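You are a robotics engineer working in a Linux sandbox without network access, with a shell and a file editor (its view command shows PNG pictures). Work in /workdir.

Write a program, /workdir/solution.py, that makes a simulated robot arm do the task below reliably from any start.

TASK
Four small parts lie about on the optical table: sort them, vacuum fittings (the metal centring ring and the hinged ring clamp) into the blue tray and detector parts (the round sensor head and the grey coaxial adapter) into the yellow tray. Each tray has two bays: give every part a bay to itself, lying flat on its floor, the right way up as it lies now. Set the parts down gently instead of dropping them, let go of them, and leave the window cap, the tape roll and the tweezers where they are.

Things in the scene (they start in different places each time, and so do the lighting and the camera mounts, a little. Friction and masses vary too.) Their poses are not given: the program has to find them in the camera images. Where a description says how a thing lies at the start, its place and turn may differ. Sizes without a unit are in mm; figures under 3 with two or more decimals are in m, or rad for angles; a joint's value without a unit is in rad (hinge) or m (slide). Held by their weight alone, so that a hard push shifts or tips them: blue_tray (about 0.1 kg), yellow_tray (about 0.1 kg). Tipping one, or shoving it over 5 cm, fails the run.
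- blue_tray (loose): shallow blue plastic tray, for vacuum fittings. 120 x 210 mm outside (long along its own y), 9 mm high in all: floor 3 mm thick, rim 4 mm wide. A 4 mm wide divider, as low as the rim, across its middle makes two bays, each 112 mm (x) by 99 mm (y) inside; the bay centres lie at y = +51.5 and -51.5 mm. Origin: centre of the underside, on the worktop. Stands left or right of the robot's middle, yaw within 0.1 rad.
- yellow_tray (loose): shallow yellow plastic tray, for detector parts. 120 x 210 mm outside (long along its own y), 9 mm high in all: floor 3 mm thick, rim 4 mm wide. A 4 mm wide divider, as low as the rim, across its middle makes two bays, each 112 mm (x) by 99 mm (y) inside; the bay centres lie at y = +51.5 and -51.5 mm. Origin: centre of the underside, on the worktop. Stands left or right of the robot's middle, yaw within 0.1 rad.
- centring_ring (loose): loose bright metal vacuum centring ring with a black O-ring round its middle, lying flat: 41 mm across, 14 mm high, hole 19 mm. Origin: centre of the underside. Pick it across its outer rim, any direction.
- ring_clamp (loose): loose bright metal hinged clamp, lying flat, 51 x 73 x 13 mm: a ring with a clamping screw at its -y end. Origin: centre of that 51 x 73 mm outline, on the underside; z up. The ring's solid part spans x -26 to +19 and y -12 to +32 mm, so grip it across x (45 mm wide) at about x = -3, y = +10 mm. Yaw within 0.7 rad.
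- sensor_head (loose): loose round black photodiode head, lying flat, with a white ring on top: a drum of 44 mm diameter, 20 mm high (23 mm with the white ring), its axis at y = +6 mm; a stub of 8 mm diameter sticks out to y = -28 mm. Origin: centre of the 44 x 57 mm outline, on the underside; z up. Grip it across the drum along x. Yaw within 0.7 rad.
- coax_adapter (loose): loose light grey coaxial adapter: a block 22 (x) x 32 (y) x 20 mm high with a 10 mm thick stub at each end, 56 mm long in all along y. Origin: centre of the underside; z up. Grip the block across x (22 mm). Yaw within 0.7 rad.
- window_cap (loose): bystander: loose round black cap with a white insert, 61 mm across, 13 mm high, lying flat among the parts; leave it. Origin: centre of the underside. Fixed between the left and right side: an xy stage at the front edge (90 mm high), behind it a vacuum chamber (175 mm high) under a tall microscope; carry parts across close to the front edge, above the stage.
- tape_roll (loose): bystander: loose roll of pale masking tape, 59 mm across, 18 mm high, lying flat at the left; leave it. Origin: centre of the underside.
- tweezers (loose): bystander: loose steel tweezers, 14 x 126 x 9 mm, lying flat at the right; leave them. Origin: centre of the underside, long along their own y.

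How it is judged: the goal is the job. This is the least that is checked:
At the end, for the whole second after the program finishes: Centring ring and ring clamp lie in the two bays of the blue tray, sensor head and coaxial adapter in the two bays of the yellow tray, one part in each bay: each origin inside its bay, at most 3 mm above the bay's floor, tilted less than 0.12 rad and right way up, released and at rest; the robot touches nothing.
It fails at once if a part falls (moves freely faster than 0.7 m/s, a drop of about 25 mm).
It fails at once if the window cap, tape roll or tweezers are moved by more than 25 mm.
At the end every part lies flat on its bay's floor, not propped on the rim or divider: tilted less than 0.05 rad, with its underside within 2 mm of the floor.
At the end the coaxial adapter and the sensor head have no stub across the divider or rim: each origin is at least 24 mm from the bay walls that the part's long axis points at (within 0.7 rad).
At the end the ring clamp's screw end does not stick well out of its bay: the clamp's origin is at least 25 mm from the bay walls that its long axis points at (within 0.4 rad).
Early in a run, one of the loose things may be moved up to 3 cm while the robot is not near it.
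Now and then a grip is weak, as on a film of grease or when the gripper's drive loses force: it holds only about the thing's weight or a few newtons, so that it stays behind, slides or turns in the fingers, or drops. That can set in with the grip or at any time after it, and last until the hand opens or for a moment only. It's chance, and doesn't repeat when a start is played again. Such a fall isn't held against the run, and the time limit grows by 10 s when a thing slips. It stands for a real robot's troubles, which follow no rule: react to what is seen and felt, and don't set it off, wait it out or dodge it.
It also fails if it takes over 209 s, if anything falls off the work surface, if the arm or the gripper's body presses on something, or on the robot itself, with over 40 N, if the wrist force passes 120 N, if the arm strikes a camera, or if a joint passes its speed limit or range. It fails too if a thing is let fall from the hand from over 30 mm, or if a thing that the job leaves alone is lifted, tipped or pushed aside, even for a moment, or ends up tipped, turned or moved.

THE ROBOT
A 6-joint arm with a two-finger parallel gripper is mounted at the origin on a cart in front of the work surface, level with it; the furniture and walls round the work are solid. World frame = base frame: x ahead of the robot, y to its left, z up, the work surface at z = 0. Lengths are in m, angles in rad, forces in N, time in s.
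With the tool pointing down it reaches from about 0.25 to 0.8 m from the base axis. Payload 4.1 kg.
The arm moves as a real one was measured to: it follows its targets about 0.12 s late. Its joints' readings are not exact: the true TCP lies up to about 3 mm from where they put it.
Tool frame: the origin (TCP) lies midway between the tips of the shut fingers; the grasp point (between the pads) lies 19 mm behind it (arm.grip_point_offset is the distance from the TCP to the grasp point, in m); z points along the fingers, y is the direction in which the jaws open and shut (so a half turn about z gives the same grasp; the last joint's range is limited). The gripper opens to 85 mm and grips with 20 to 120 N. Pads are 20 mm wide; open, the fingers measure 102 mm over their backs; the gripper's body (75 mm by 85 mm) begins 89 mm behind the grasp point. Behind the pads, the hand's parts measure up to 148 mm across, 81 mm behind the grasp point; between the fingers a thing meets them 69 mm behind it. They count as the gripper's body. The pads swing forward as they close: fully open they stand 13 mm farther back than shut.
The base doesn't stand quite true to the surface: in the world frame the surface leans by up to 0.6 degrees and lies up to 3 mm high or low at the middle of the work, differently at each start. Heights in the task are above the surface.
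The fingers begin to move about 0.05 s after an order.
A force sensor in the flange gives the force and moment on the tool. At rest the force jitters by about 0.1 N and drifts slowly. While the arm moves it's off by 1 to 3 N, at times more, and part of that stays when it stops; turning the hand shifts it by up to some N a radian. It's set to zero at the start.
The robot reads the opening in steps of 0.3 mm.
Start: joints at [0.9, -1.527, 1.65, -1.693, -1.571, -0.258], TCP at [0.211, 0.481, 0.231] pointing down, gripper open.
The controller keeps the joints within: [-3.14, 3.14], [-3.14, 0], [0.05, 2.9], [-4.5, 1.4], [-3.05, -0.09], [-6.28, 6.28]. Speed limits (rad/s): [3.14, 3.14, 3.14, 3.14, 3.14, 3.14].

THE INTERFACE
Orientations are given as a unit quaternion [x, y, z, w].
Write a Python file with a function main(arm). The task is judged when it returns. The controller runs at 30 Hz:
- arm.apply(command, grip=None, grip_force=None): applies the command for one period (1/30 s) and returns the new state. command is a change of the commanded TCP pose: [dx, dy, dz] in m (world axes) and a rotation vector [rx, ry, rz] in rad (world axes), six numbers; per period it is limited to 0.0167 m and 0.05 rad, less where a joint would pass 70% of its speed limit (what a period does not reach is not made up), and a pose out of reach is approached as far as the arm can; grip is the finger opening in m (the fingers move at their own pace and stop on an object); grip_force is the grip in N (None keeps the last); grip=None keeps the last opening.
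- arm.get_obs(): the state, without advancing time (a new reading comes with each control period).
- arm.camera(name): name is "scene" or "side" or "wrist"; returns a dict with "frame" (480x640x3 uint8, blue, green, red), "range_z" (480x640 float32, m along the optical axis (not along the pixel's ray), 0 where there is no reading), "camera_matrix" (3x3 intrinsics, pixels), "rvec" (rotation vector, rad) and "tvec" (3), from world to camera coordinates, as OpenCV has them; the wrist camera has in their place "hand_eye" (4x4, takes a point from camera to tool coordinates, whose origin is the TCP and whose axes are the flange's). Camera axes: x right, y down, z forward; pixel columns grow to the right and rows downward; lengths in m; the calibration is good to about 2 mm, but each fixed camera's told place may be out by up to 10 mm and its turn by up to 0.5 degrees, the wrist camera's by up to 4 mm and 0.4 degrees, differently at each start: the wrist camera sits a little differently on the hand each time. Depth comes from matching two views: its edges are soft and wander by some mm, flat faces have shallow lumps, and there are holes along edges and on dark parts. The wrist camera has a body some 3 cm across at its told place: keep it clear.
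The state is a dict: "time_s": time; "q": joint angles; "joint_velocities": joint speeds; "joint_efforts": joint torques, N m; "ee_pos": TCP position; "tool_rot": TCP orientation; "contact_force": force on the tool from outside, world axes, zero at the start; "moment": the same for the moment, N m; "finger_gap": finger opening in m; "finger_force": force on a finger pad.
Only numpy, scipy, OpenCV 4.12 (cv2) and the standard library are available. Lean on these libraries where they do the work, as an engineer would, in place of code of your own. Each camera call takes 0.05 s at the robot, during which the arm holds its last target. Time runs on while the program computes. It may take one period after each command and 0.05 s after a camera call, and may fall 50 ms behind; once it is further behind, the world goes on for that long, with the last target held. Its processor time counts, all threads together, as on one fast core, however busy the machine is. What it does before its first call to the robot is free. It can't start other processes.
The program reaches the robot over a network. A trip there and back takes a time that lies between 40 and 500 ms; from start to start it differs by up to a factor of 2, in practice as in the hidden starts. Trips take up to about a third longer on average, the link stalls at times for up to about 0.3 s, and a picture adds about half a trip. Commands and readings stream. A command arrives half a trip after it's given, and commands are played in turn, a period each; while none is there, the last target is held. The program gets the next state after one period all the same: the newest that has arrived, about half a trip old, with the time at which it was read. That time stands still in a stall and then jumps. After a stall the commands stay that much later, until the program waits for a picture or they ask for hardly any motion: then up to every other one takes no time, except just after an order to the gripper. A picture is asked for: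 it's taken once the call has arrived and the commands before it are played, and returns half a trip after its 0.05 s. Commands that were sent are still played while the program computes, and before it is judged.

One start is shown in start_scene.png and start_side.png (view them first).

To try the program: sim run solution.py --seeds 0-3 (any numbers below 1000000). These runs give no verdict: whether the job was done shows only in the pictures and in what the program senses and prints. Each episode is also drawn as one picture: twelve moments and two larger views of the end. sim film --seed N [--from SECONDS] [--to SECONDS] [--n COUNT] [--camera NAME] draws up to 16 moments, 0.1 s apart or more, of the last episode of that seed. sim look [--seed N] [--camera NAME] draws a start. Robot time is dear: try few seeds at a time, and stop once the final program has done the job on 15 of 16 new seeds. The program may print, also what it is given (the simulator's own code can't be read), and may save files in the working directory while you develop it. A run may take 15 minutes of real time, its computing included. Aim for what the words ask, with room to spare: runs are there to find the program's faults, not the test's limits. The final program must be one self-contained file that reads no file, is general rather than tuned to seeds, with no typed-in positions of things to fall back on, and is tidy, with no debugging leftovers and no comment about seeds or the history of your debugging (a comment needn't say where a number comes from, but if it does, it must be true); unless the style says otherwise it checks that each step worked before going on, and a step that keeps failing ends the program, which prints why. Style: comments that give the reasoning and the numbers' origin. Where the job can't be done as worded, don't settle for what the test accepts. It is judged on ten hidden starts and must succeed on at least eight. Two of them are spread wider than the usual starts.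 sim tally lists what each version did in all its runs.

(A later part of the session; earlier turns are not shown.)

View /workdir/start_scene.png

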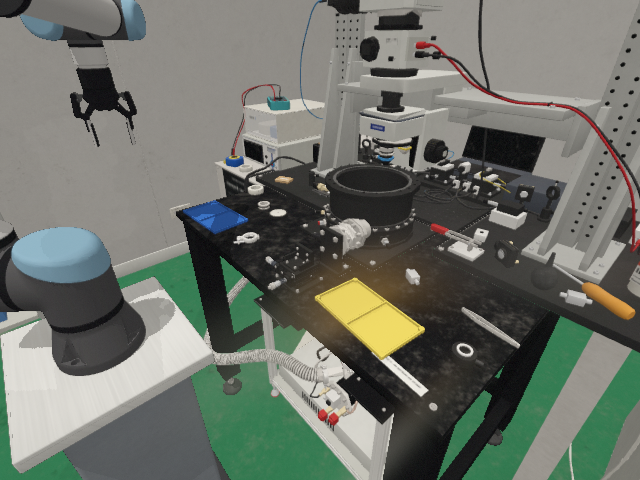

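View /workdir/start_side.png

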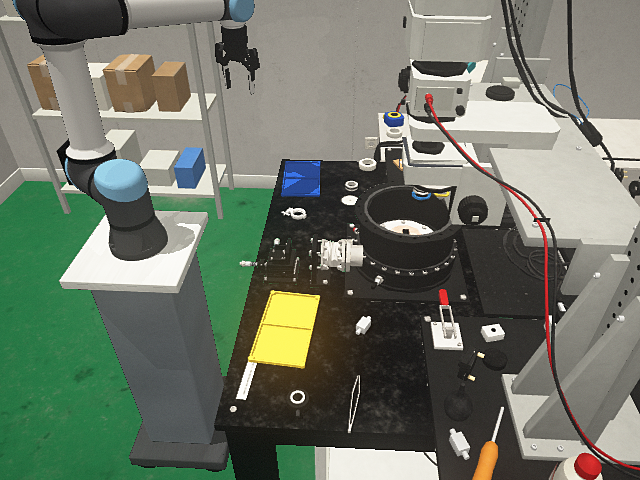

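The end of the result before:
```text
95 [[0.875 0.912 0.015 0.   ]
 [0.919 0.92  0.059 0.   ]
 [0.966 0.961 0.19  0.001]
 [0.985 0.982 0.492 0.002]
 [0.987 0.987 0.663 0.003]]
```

```bash
cd /workdir; md5sum solution.py; sim run solution.py --seeds 200-207 | grep -v drawn
```

```text
8aededac2dec192d5c3868738915848d  solution.py
seed 200: ran (114.67 s, 4.27 s of it while the program computed)
  peaks (forces smoothed over 0.04 s; joint_speed as a share of its limit): {'wrist_N': 14.65, 'joint_speed': 0.42}
  printed:
    [ 21.3 s] the centring ring needs another try: the fingers closed to 41 mm with 1 N
    [ 41.7 s] the centring ring is in the blue tray
    [ 60.0 s] the ring clamp is in the blue tray
    [ 82.7 s] the coaxial adapter is in the yellow tray
    [105.1 s] the sensor head is in the yellow tray
    [113.1 s] all four parts are sorted
seed 201: ran (132.81 s, 4.84 s of it while the program computed)
  peaks (forces smoothed over 0.04 s; joint_speed as a share of its limit): {'wrist_N': 8.45, 'joint_speed': 0.53}
  printed:
    [ 30.3 s] the sensor head needs another try: it shifted in the fingers
    [ 36.8 s] the sensor head needs another try: the fingers closed to 44 mm with 2 N
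    [ 58.2 s] the coaxial adapter is in the yellow tray
    [ 67.4 s] the centring ring needs another try: the fingers closed to 40 mm with 2 N
    [ 84.4 s] the centring ring is in the blue tray
    [102.2 s] the ring clamp is in the blue tray
    [123.5 s] the sensor head is in the yellow tray
    [131.2 s] all four parts are sorted
seed 202: ran (115.94 s, 4.21 s of it while the program computed)
  peaks (forces smoothed over 0.04 s; joint_speed as a share of its limit): {'wrist_N': 9.27, 'joint_speed': 0.39}
  printed:
    [ 35.9 s] the centring ring is in the blue tray
    [ 60.6 s] the coaxial adapter is in the yellow tray
    [ 82.7 s] the ring clamp is in the blue tray
    [106.4 s] the sensor head is in the yellow tray
    [114.3 s] all four parts are sorted
seed 203: ran (96.57 s, 4.62 s of it while the program computed)
  peaks (forces smoothed over 0.04 s; joint_speed as a share of its limit): {'wrist_N': 9.58, 'joint_speed': 0.38}
  printed:
    [ 32.9 s] the coaxial adapter is in the yellow tray
    [ 51.9 s] the sensor head is in the yellow tray
    [ 71.4 s] the ring clamp is in the blue tray
    [ 89.4 s] the centring ring is in the blue tray
    [ 95.1 s] all four parts are sorted
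seed 204: ran (108.22 s, 4.38 s of it while the program computed)
  peaks (forces smoothed over 0.04 s; joint_speed as a share of its limit): {'wrist_N': 10.15, 'joint_speed': 0.39}
  printed:
    [ 21.0 s] the coaxial adapter needs another try: the fingers closed to 22 mm with 1 N
    [ 39.2 s] the coaxial adapter is in the yellow tray
    [ 60.0 s] the centring ring is in the blue tray
    [ 81.2 s] the sensor head is in the yellow tray
    [100.9 s] the ring clamp is in the blue tray
    [106.6 s] all four parts are sorted
seed 205: ran (100.24 s, 4.97 s of it while the program computed)
  peaks (forces smoothed over 0.04 s; joint_speed as a share of its limit): {'wrist_N': 14.44, 'joint_speed': 0.39}
  printed:
    [ 33.2 s] the coaxial adapter is in the yellow tray
    [ 53.2 s] the centring ring is in the blue tray
    [ 72.2 s] the ring clamp is in the blue tray
    [ 93.1 s] the sensor head is in the yellow tray
    [ 98.7 s] all four parts are sorted
seed 206: ran (96.96 s, 4.11 s of it while the program computed)
  peaks (forces smoothed over 0.04 s; joint_speed as a share of its limit): {'wrist_N': 9.93, 'joint_speed': 0.48}
  printed:
    [ 31.8 s] the ring clamp is in the blue tray
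    [ 49.7 s] the centring ring is in the blue tray
    [ 69.7 s] the sensor head is in the yellow tray
    [ 89.6 s] the coaxial adapter is in the yellow tray
    [ 95.4 s] all four parts are sorted
seed 207: ran (116.71 s, 4.93 s of it while the program computed)
  peaks (forces smoothed over 0.04 s; joint_speed as a share of its limit): {'wrist_N': 14.49, 'joint_speed': 0.36}
  printed:
    [ 35.8 s] the centring ring is in the blue tray
    [ 57.5 s] the sensor head is in the yellow tray
    [ 67.3 s] the ring clamp needs another try: the fingers closed to 44 mm with 2 N
    [ 85.3 s] the ring clamp is in the blue tray
    [108.5 s] the coaxial adapter is in the yellow tray
    [115.1 s] all four parts are sorted
8 run
```

```bash
cd /workdir; sim run solution.py --seeds 208-215 | grep -v drawn; python3 - <<'E'
import cv2,glob,numpy as np
for k,r in enumerate((range(200,208),range(208,216))):
    ims=[]
    for s in r:
        im=cv2.imread(glob.glob(f'/workdir/pics/film_*_{s}.png')[0]);t=np.hstack([cv2.resize(np.vstack([im[:225,:300],im[450:675,900:]]),(300,450)),im[675:]]);cv2.putText(t,str(s),(310,60),0,1,(0,0,255),2);ims.append(cv2.resize(t,None,fx=.66,fy=.66,interpolation=cv2.INTER_AREA))
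    cv2.imwrite(f'/workdir/pics/end{k}.png',np.vstack([np.hstack(ims[i:i+2]) for i in range(0,8,2)]))
E
```

View /workdir/pics/end0.png

View /workdir/pics/end1.png

```text
seed 208: ran (128.38 s, 5.62 s of it while the program computed)
  peaks (forces smoothed over 0.04 s; joint_speed as a share of its limit): {'wrist_N': 13.77, 'joint_speed': 0.29}
  printed:
    [ 35.0 s] the ring clamp is in the blue tray
    [ 42.6 s] the centring ring needs another try: the fingers closed to 40 mm with 7 N
    [ 60.8 s] the centring ring is in the blue tray
    [ 69.5 s] the sensor head needs another try: the fingers closed to 43 mm with 7 N
    [ 77.0 s] the sensor head needs another try: the fingers closed to 42 mm with 20 N
    [ 98.2 s] the coaxial adapter is in the yellow tray
    [121.0 s] the sensor head is in the yellow tray
    [126.8 s] all four parts are sorted
seed 209: ran (104.22 s, 4.75 s of it while the program computed)
  peaks (forces smoothed over 0.04 s; joint_speed as a share of its limit): {'wrist_N': 13.49, 'joint_speed': 0.38}
  printed:
    [ 33.6 s] the coaxial adapter is in the yellow tray
    [ 53.4 s] the sensor head is in the yellow tray
    [ 74.0 s] the ring clamp is in the blue tray
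    [ 96.7 s] the centring ring is in the blue tray
    [102.7 s] all four parts are sorted
seed 210: ran (100.95 s, 4.89 s of it while the program computed)
  peaks (forces smoothed over 0.04 s; joint_speed as a share of its limit): {'wrist_N': 7.97, 'joint_speed': 0.41}
  printed:
    [ 31.0 s] the ring clamp is in the blue tray
    [ 52.7 s] the sensor head is in the yellow tray
    [ 72.3 s] the centring ring is in the blue tray
    [ 93.3 s] the coaxial adapter is in the yellow tray
    [ 99.4 s] all four parts are sorted
seed 211: ran (132.34 s, 5.42 s of it while the program computed)
  peaks (forces smoothed over 0.04 s; joint_speed as a share of its limit): {'wrist_N': 9.92, 'joint_speed': 0.32}
  printed:
    [ 32.4 s] the coaxial adapter is in the yellow tray
    [ 39.8 s] the centring ring needs another try: the fingers closed to 41 mm with 1 N
    [ 58.3 s] the centring ring is in the blue tray
    [ 74.2 s] the sensor head needs another try: the grip weakened
    [ 95.5 s] the sensor head is in the yellow tray
    [105.9 s] the ring clamp needs another try: the fingers closed to 43 mm with 14 N
    [123.1 s] the ring clamp is in the blue tray
    [130.8 s] all four parts are sorted
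seed 212: ran (105.29 s, 5.06 s of it while the program computed)
  peaks (forces smoothed over 0.04 s; joint_speed as a share of its limit): {'wrist_N': 8.78, 'joint_speed': 0.4}
  printed:
    [ 33.1 s] the ring clamp is in the blue tray
    [ 53.2 s] the coaxial adapter is in the yellow tray
    [ 75.3 s] the centring ring is in the blue tray
    [ 97.4 s] the sensor head is in the yellow tray
    [103.7 s] all four parts are sorted
seed 213: ran (113.79 s, 4.79 s of it while the program computed)
  peaks (forces smoothed over 0.04 s; joint_speed as a share of its limit): {'wrist_N': 8.33, 'joint_speed': 0.38}
  printed:
    [ 37.8 s] the coaxial adapter is in the yellow tray
    [ 60.2 s] the ring clamp is in the blue tray
    [ 83.9 s] the sensor head is in the yellow tray
    [106.5 s] the centring ring is in the blue tray
    [112.2 s] all four parts are sorted
seed 214: ran (103.42 s, 4.37 s of it while the program computed)
  peaks (forces smoothed over 0.04 s; joint_speed as a share of its limit): {'wrist_N': 12.32, 'joint_speed': 0.33}
  printed:
    [ 33.2 s] the centring ring is in the blue tray
    [ 52.5 s] the coaxial adapter is in the yellow tray
    [ 74.7 s] the ring clamp is in the blue tray
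    [ 95.6 s] the sensor head is in the yellow tray
    [101.9 s] all four parts are sorted
seed 215: ran (125.66 s, 5.16 s of it while the program computed)
  peaks (forces smoothed over 0.04 s; joint_speed as a share of its limit): {'wrist_N': 12.32, 'joint_speed': 0.35}
  printed:
    [ 23.5 s] the centring ring needs another try: the fingers closed to 39 mm with 9 N
    [ 47.5 s] the centring ring is in the blue tray
    [ 66.3 s] the ring clamp is in the blue tray
    [ 89.4 s] the coaxial adapter is in the yellow tray
    [ 97.2 s] the sensor head needs another try: the fingers closed to 44 mm with 2 N
    [118.2 s] the sensor head is in the yellow tray
    [124.1 s] all four parts are sorted
8 run
```

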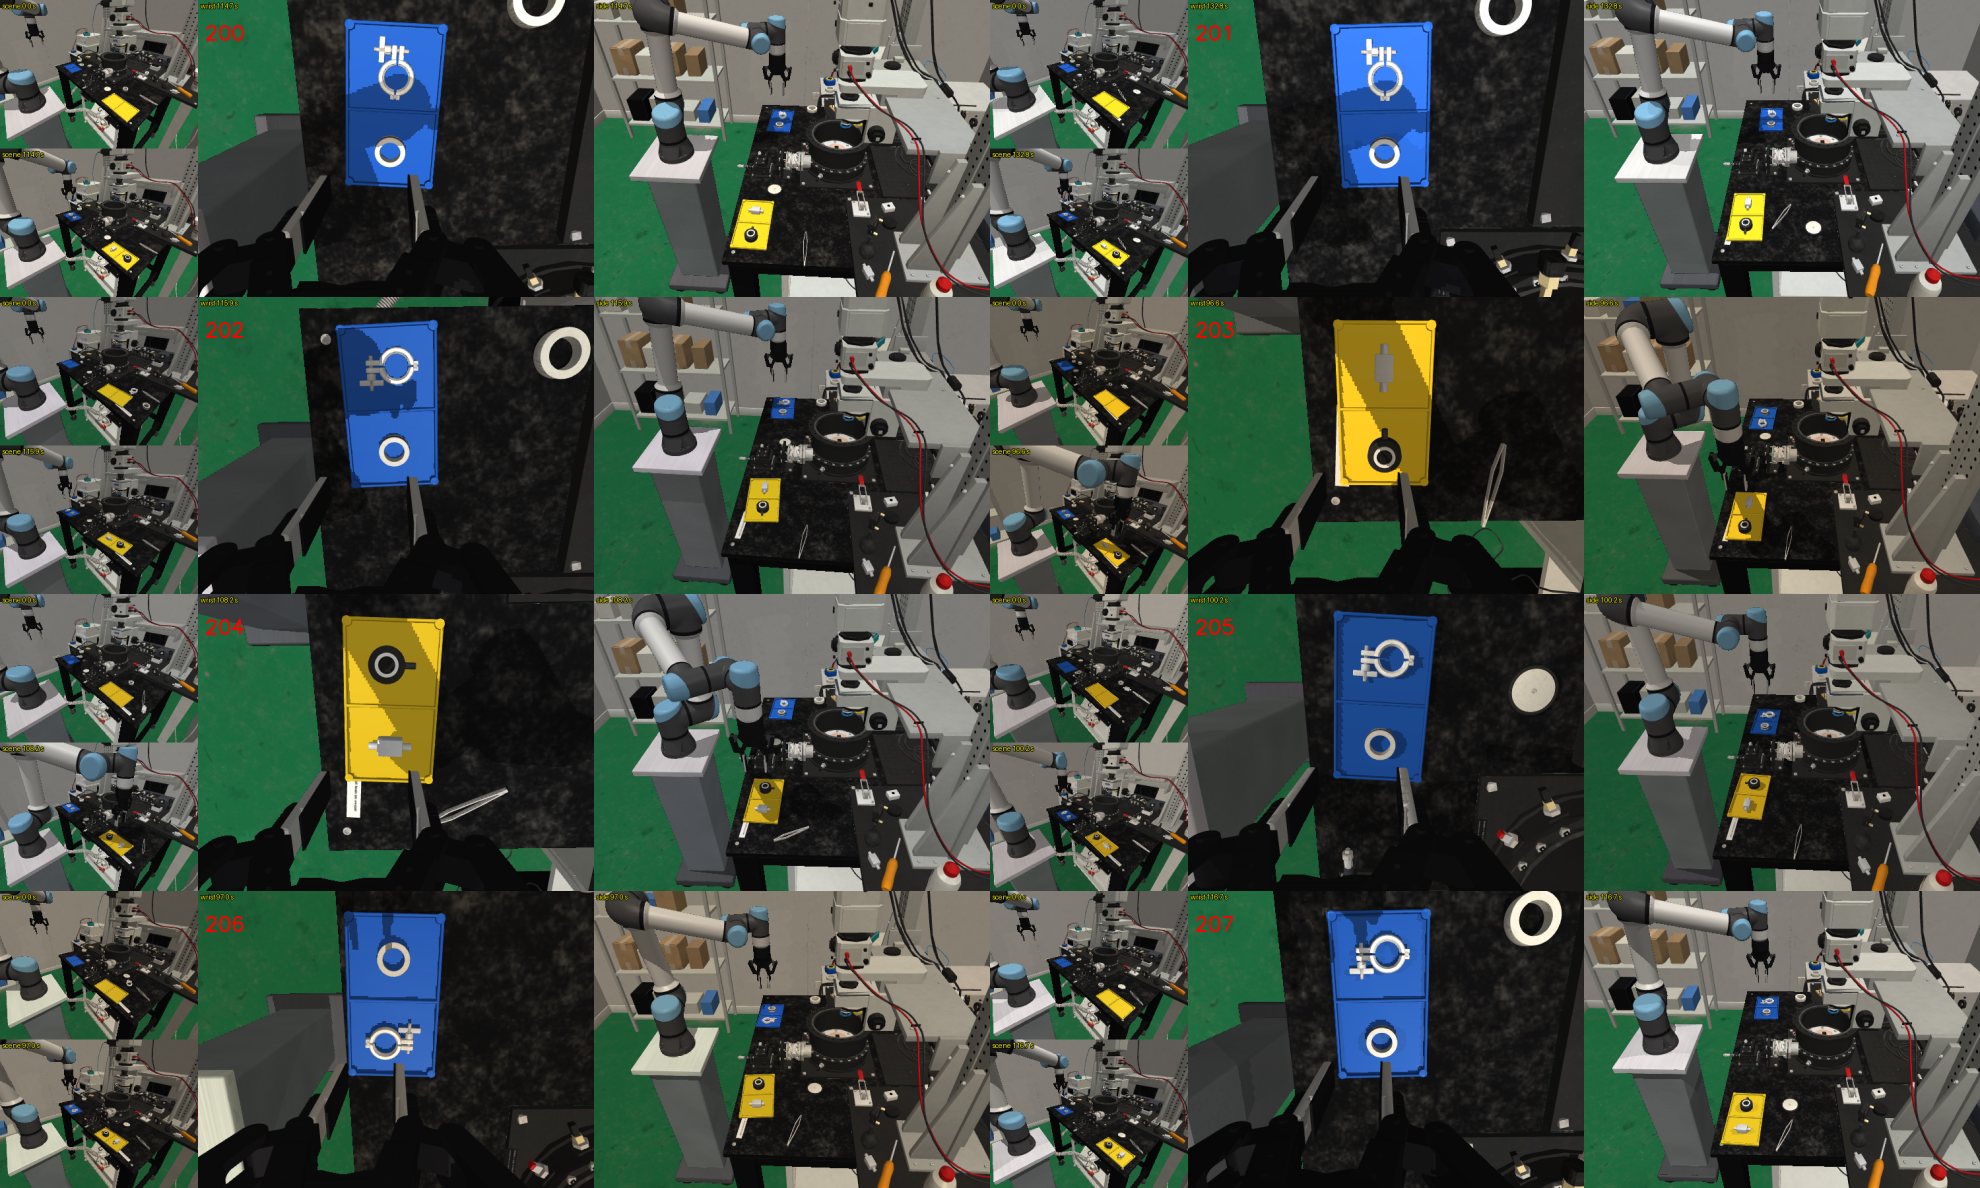

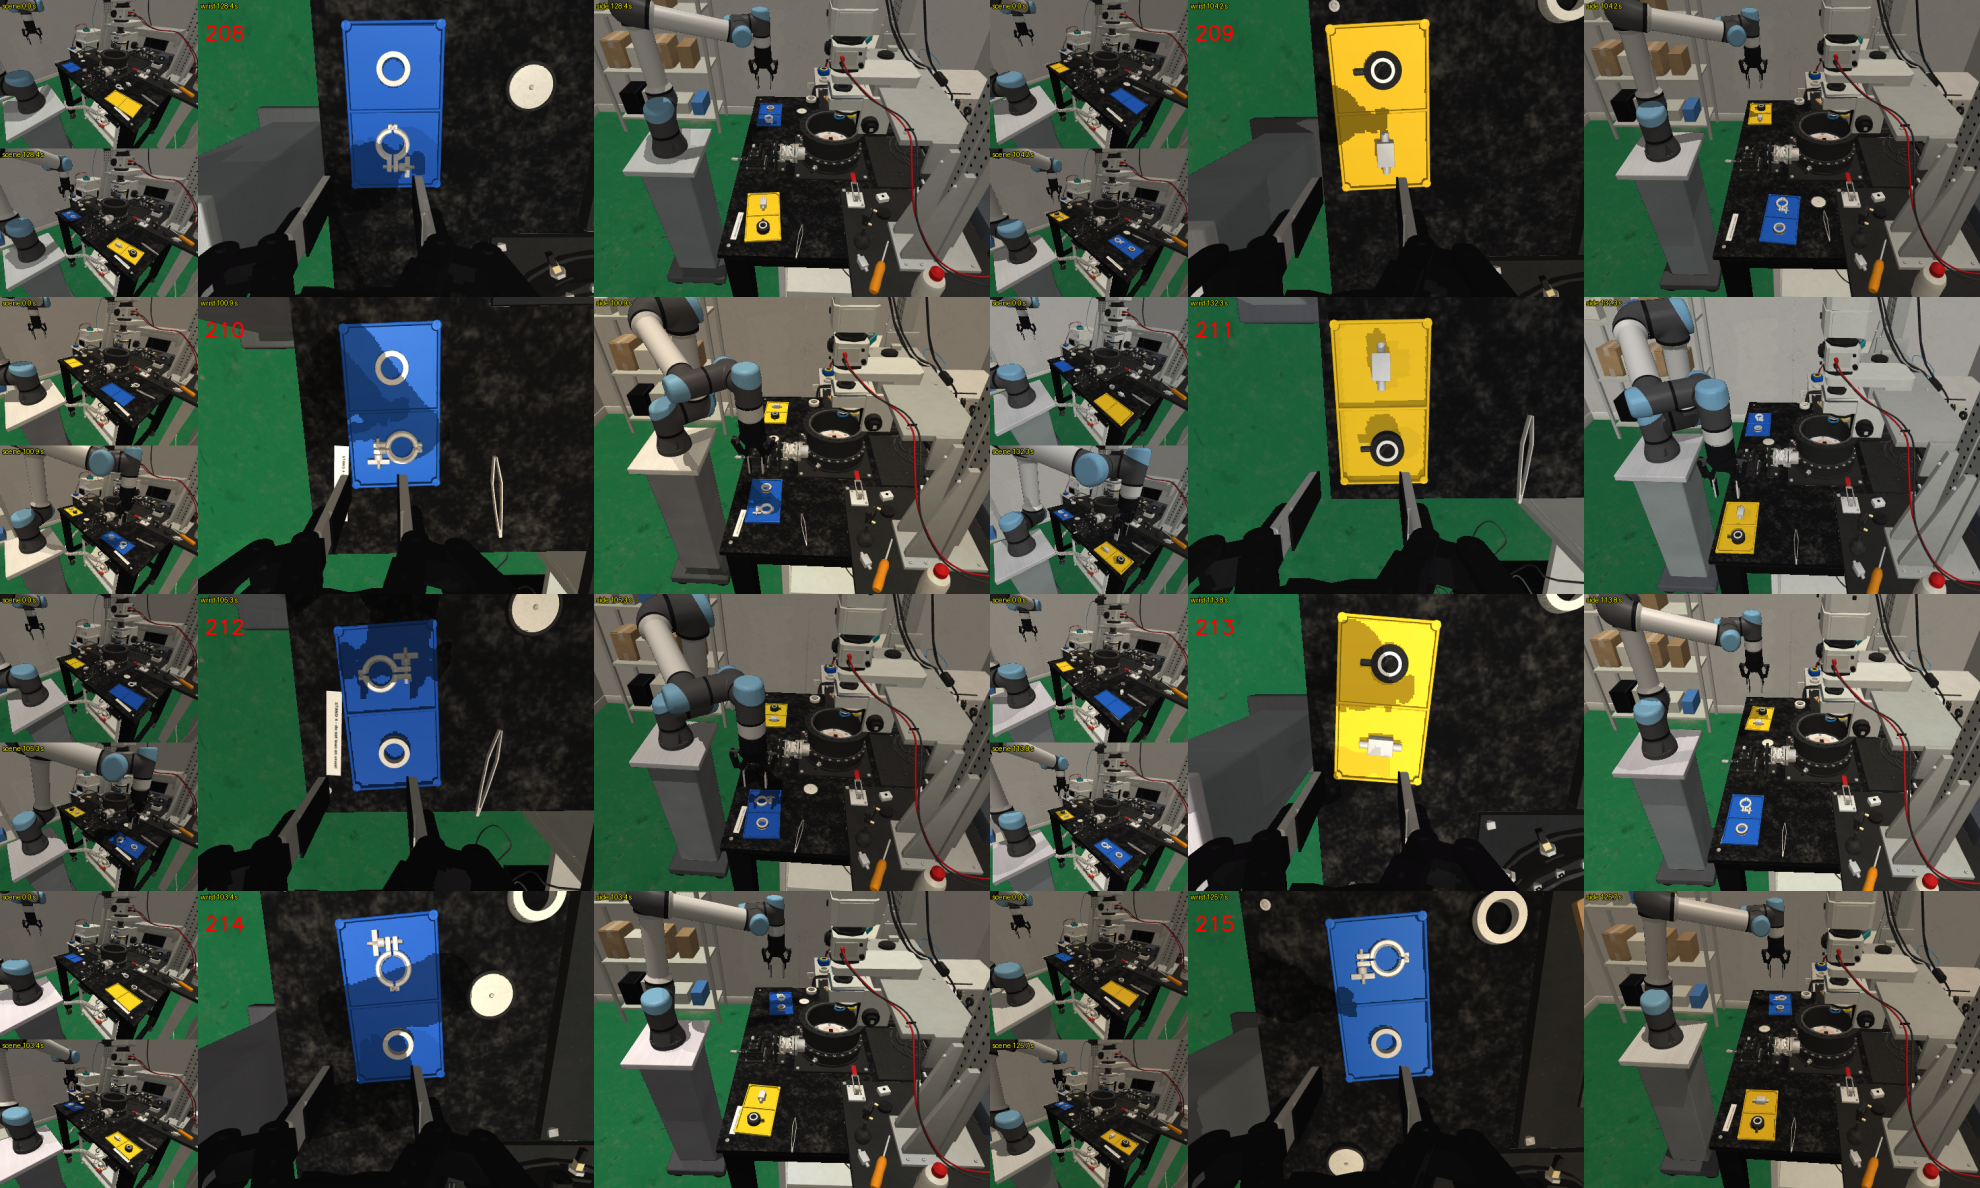

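```bash
cd /workdir; sim film --seed 204 --from 0 --to 108 --n 4 --camera side; cp "$(ls -t pics/part_*_204.png | head -1)" pics/a.png; md5sum solution.py; sim tally | tail -20; grep -n -i -E "seed|debug|open\(|pickle" solution.py
```

View /workdir/pics/a.png

```text
picture: /workdir/pics/part_1_204.png
8aededac2dec192d5c3868738915848d  solution.py
versions 1-1: 1 runs
version 2, dev/p1.py: 1 runs, on seeds 1; peak wrist force 26 N, highest fall 0 mm, largest shift of a thing to be left alone 0 mm
version 3, dev/rec.py: 2 runs, on seeds 1-2; peak wrist force 10 N, highest fall 0 mm, largest shift of a thing to be left alone 0 mm
version 4, dev/rec.py: 3 runs, on seeds 2-4; peak wrist force 12 N, highest fall 0 mm, largest shift of a thing to be left alone 0 mm
version 5, dev/rec.py: 8 runs, on seeds 5-12; peak wrist force 15 N, highest fall 0 mm, largest shift of a thing to be left alone 0 mm
version 6, dev/rec.py: 3 runs, on seeds 8-10; peak wrist force 11 N, highest fall 0 mm, largest shift of a thing to be left alone 0 mm
version 7, dev/recbad.py: 1 runs, on seeds 1; peak wrist force 16 N, highest fall 1 mm, largest shift of a thing to be left alone 0 mm
version 8, dev/reclose.py: 1 runs, on seeds 13; peak wrist force 14 N, highest fall 1 mm, largest shift of a thing to be left alone 0 mm
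version 9, solution.py: 8 runs, on seeds 100-107; peak wrist force 14 N, highest fall 0 mm, largest shift of a thing to be left alone 0 mm
version 10, dev/recpeek.py: 1 runs, on seeds 106; peak wrist force 2 N, highest fall 0 mm, largest shift of a thing to be left alone 0 mm
version 11, dev/rec.py: 1 runs, on seeds 106; peak wrist force 8 N, highest fall 0 mm, largest shift of a thing to be left alone 0 mm
version 12, dev/reclean.py: 1 runs, on seeds 4; peak wrist force 8 N, highest fall 0 mm, largest shift of a thing to be left alone 0 mm
version 13, solution.py as it stands: 16 runs, on seeds 200-215; peak wrist force 15 N, highest fall 0 mm, largest shift of a thing to be left alone 0 mm
607:    def open(self, opening):
882:        self.hand.open(opening)
```

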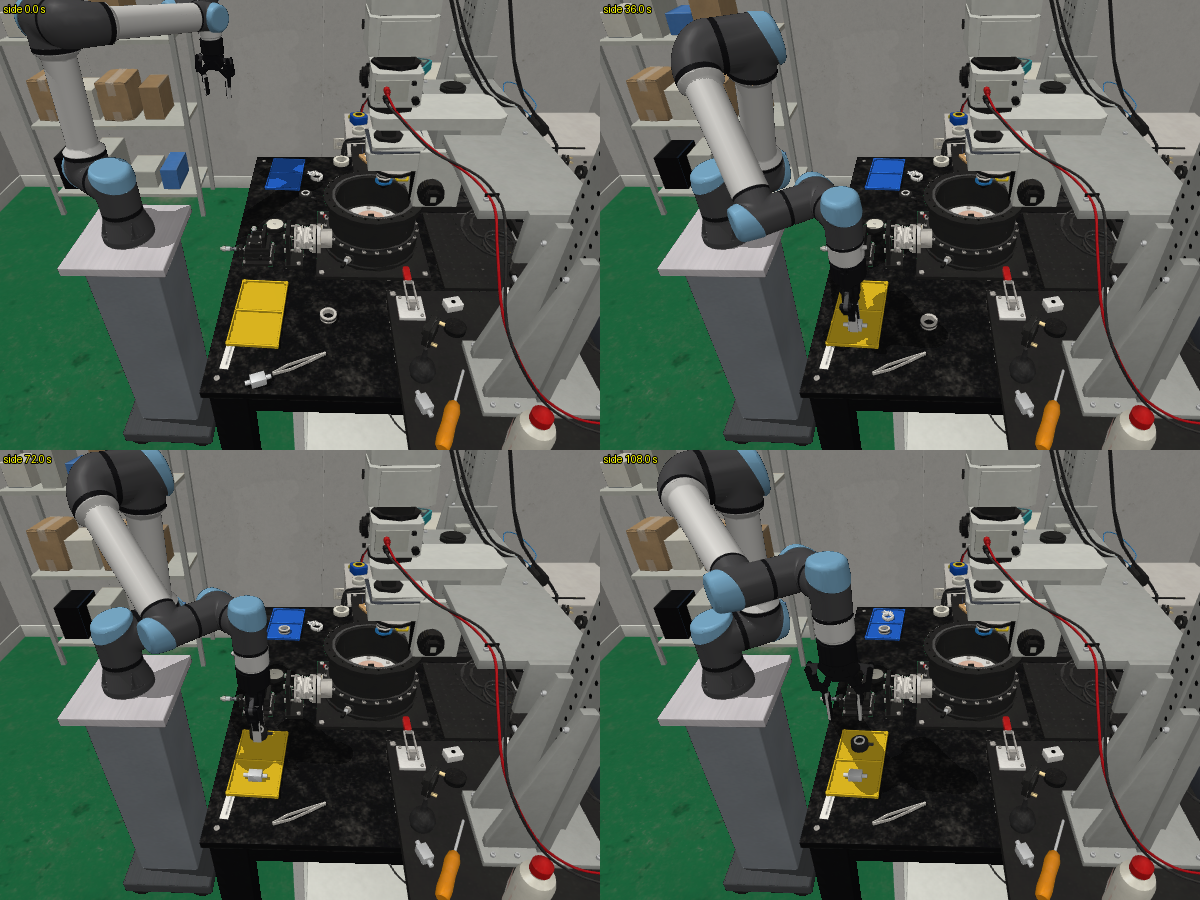

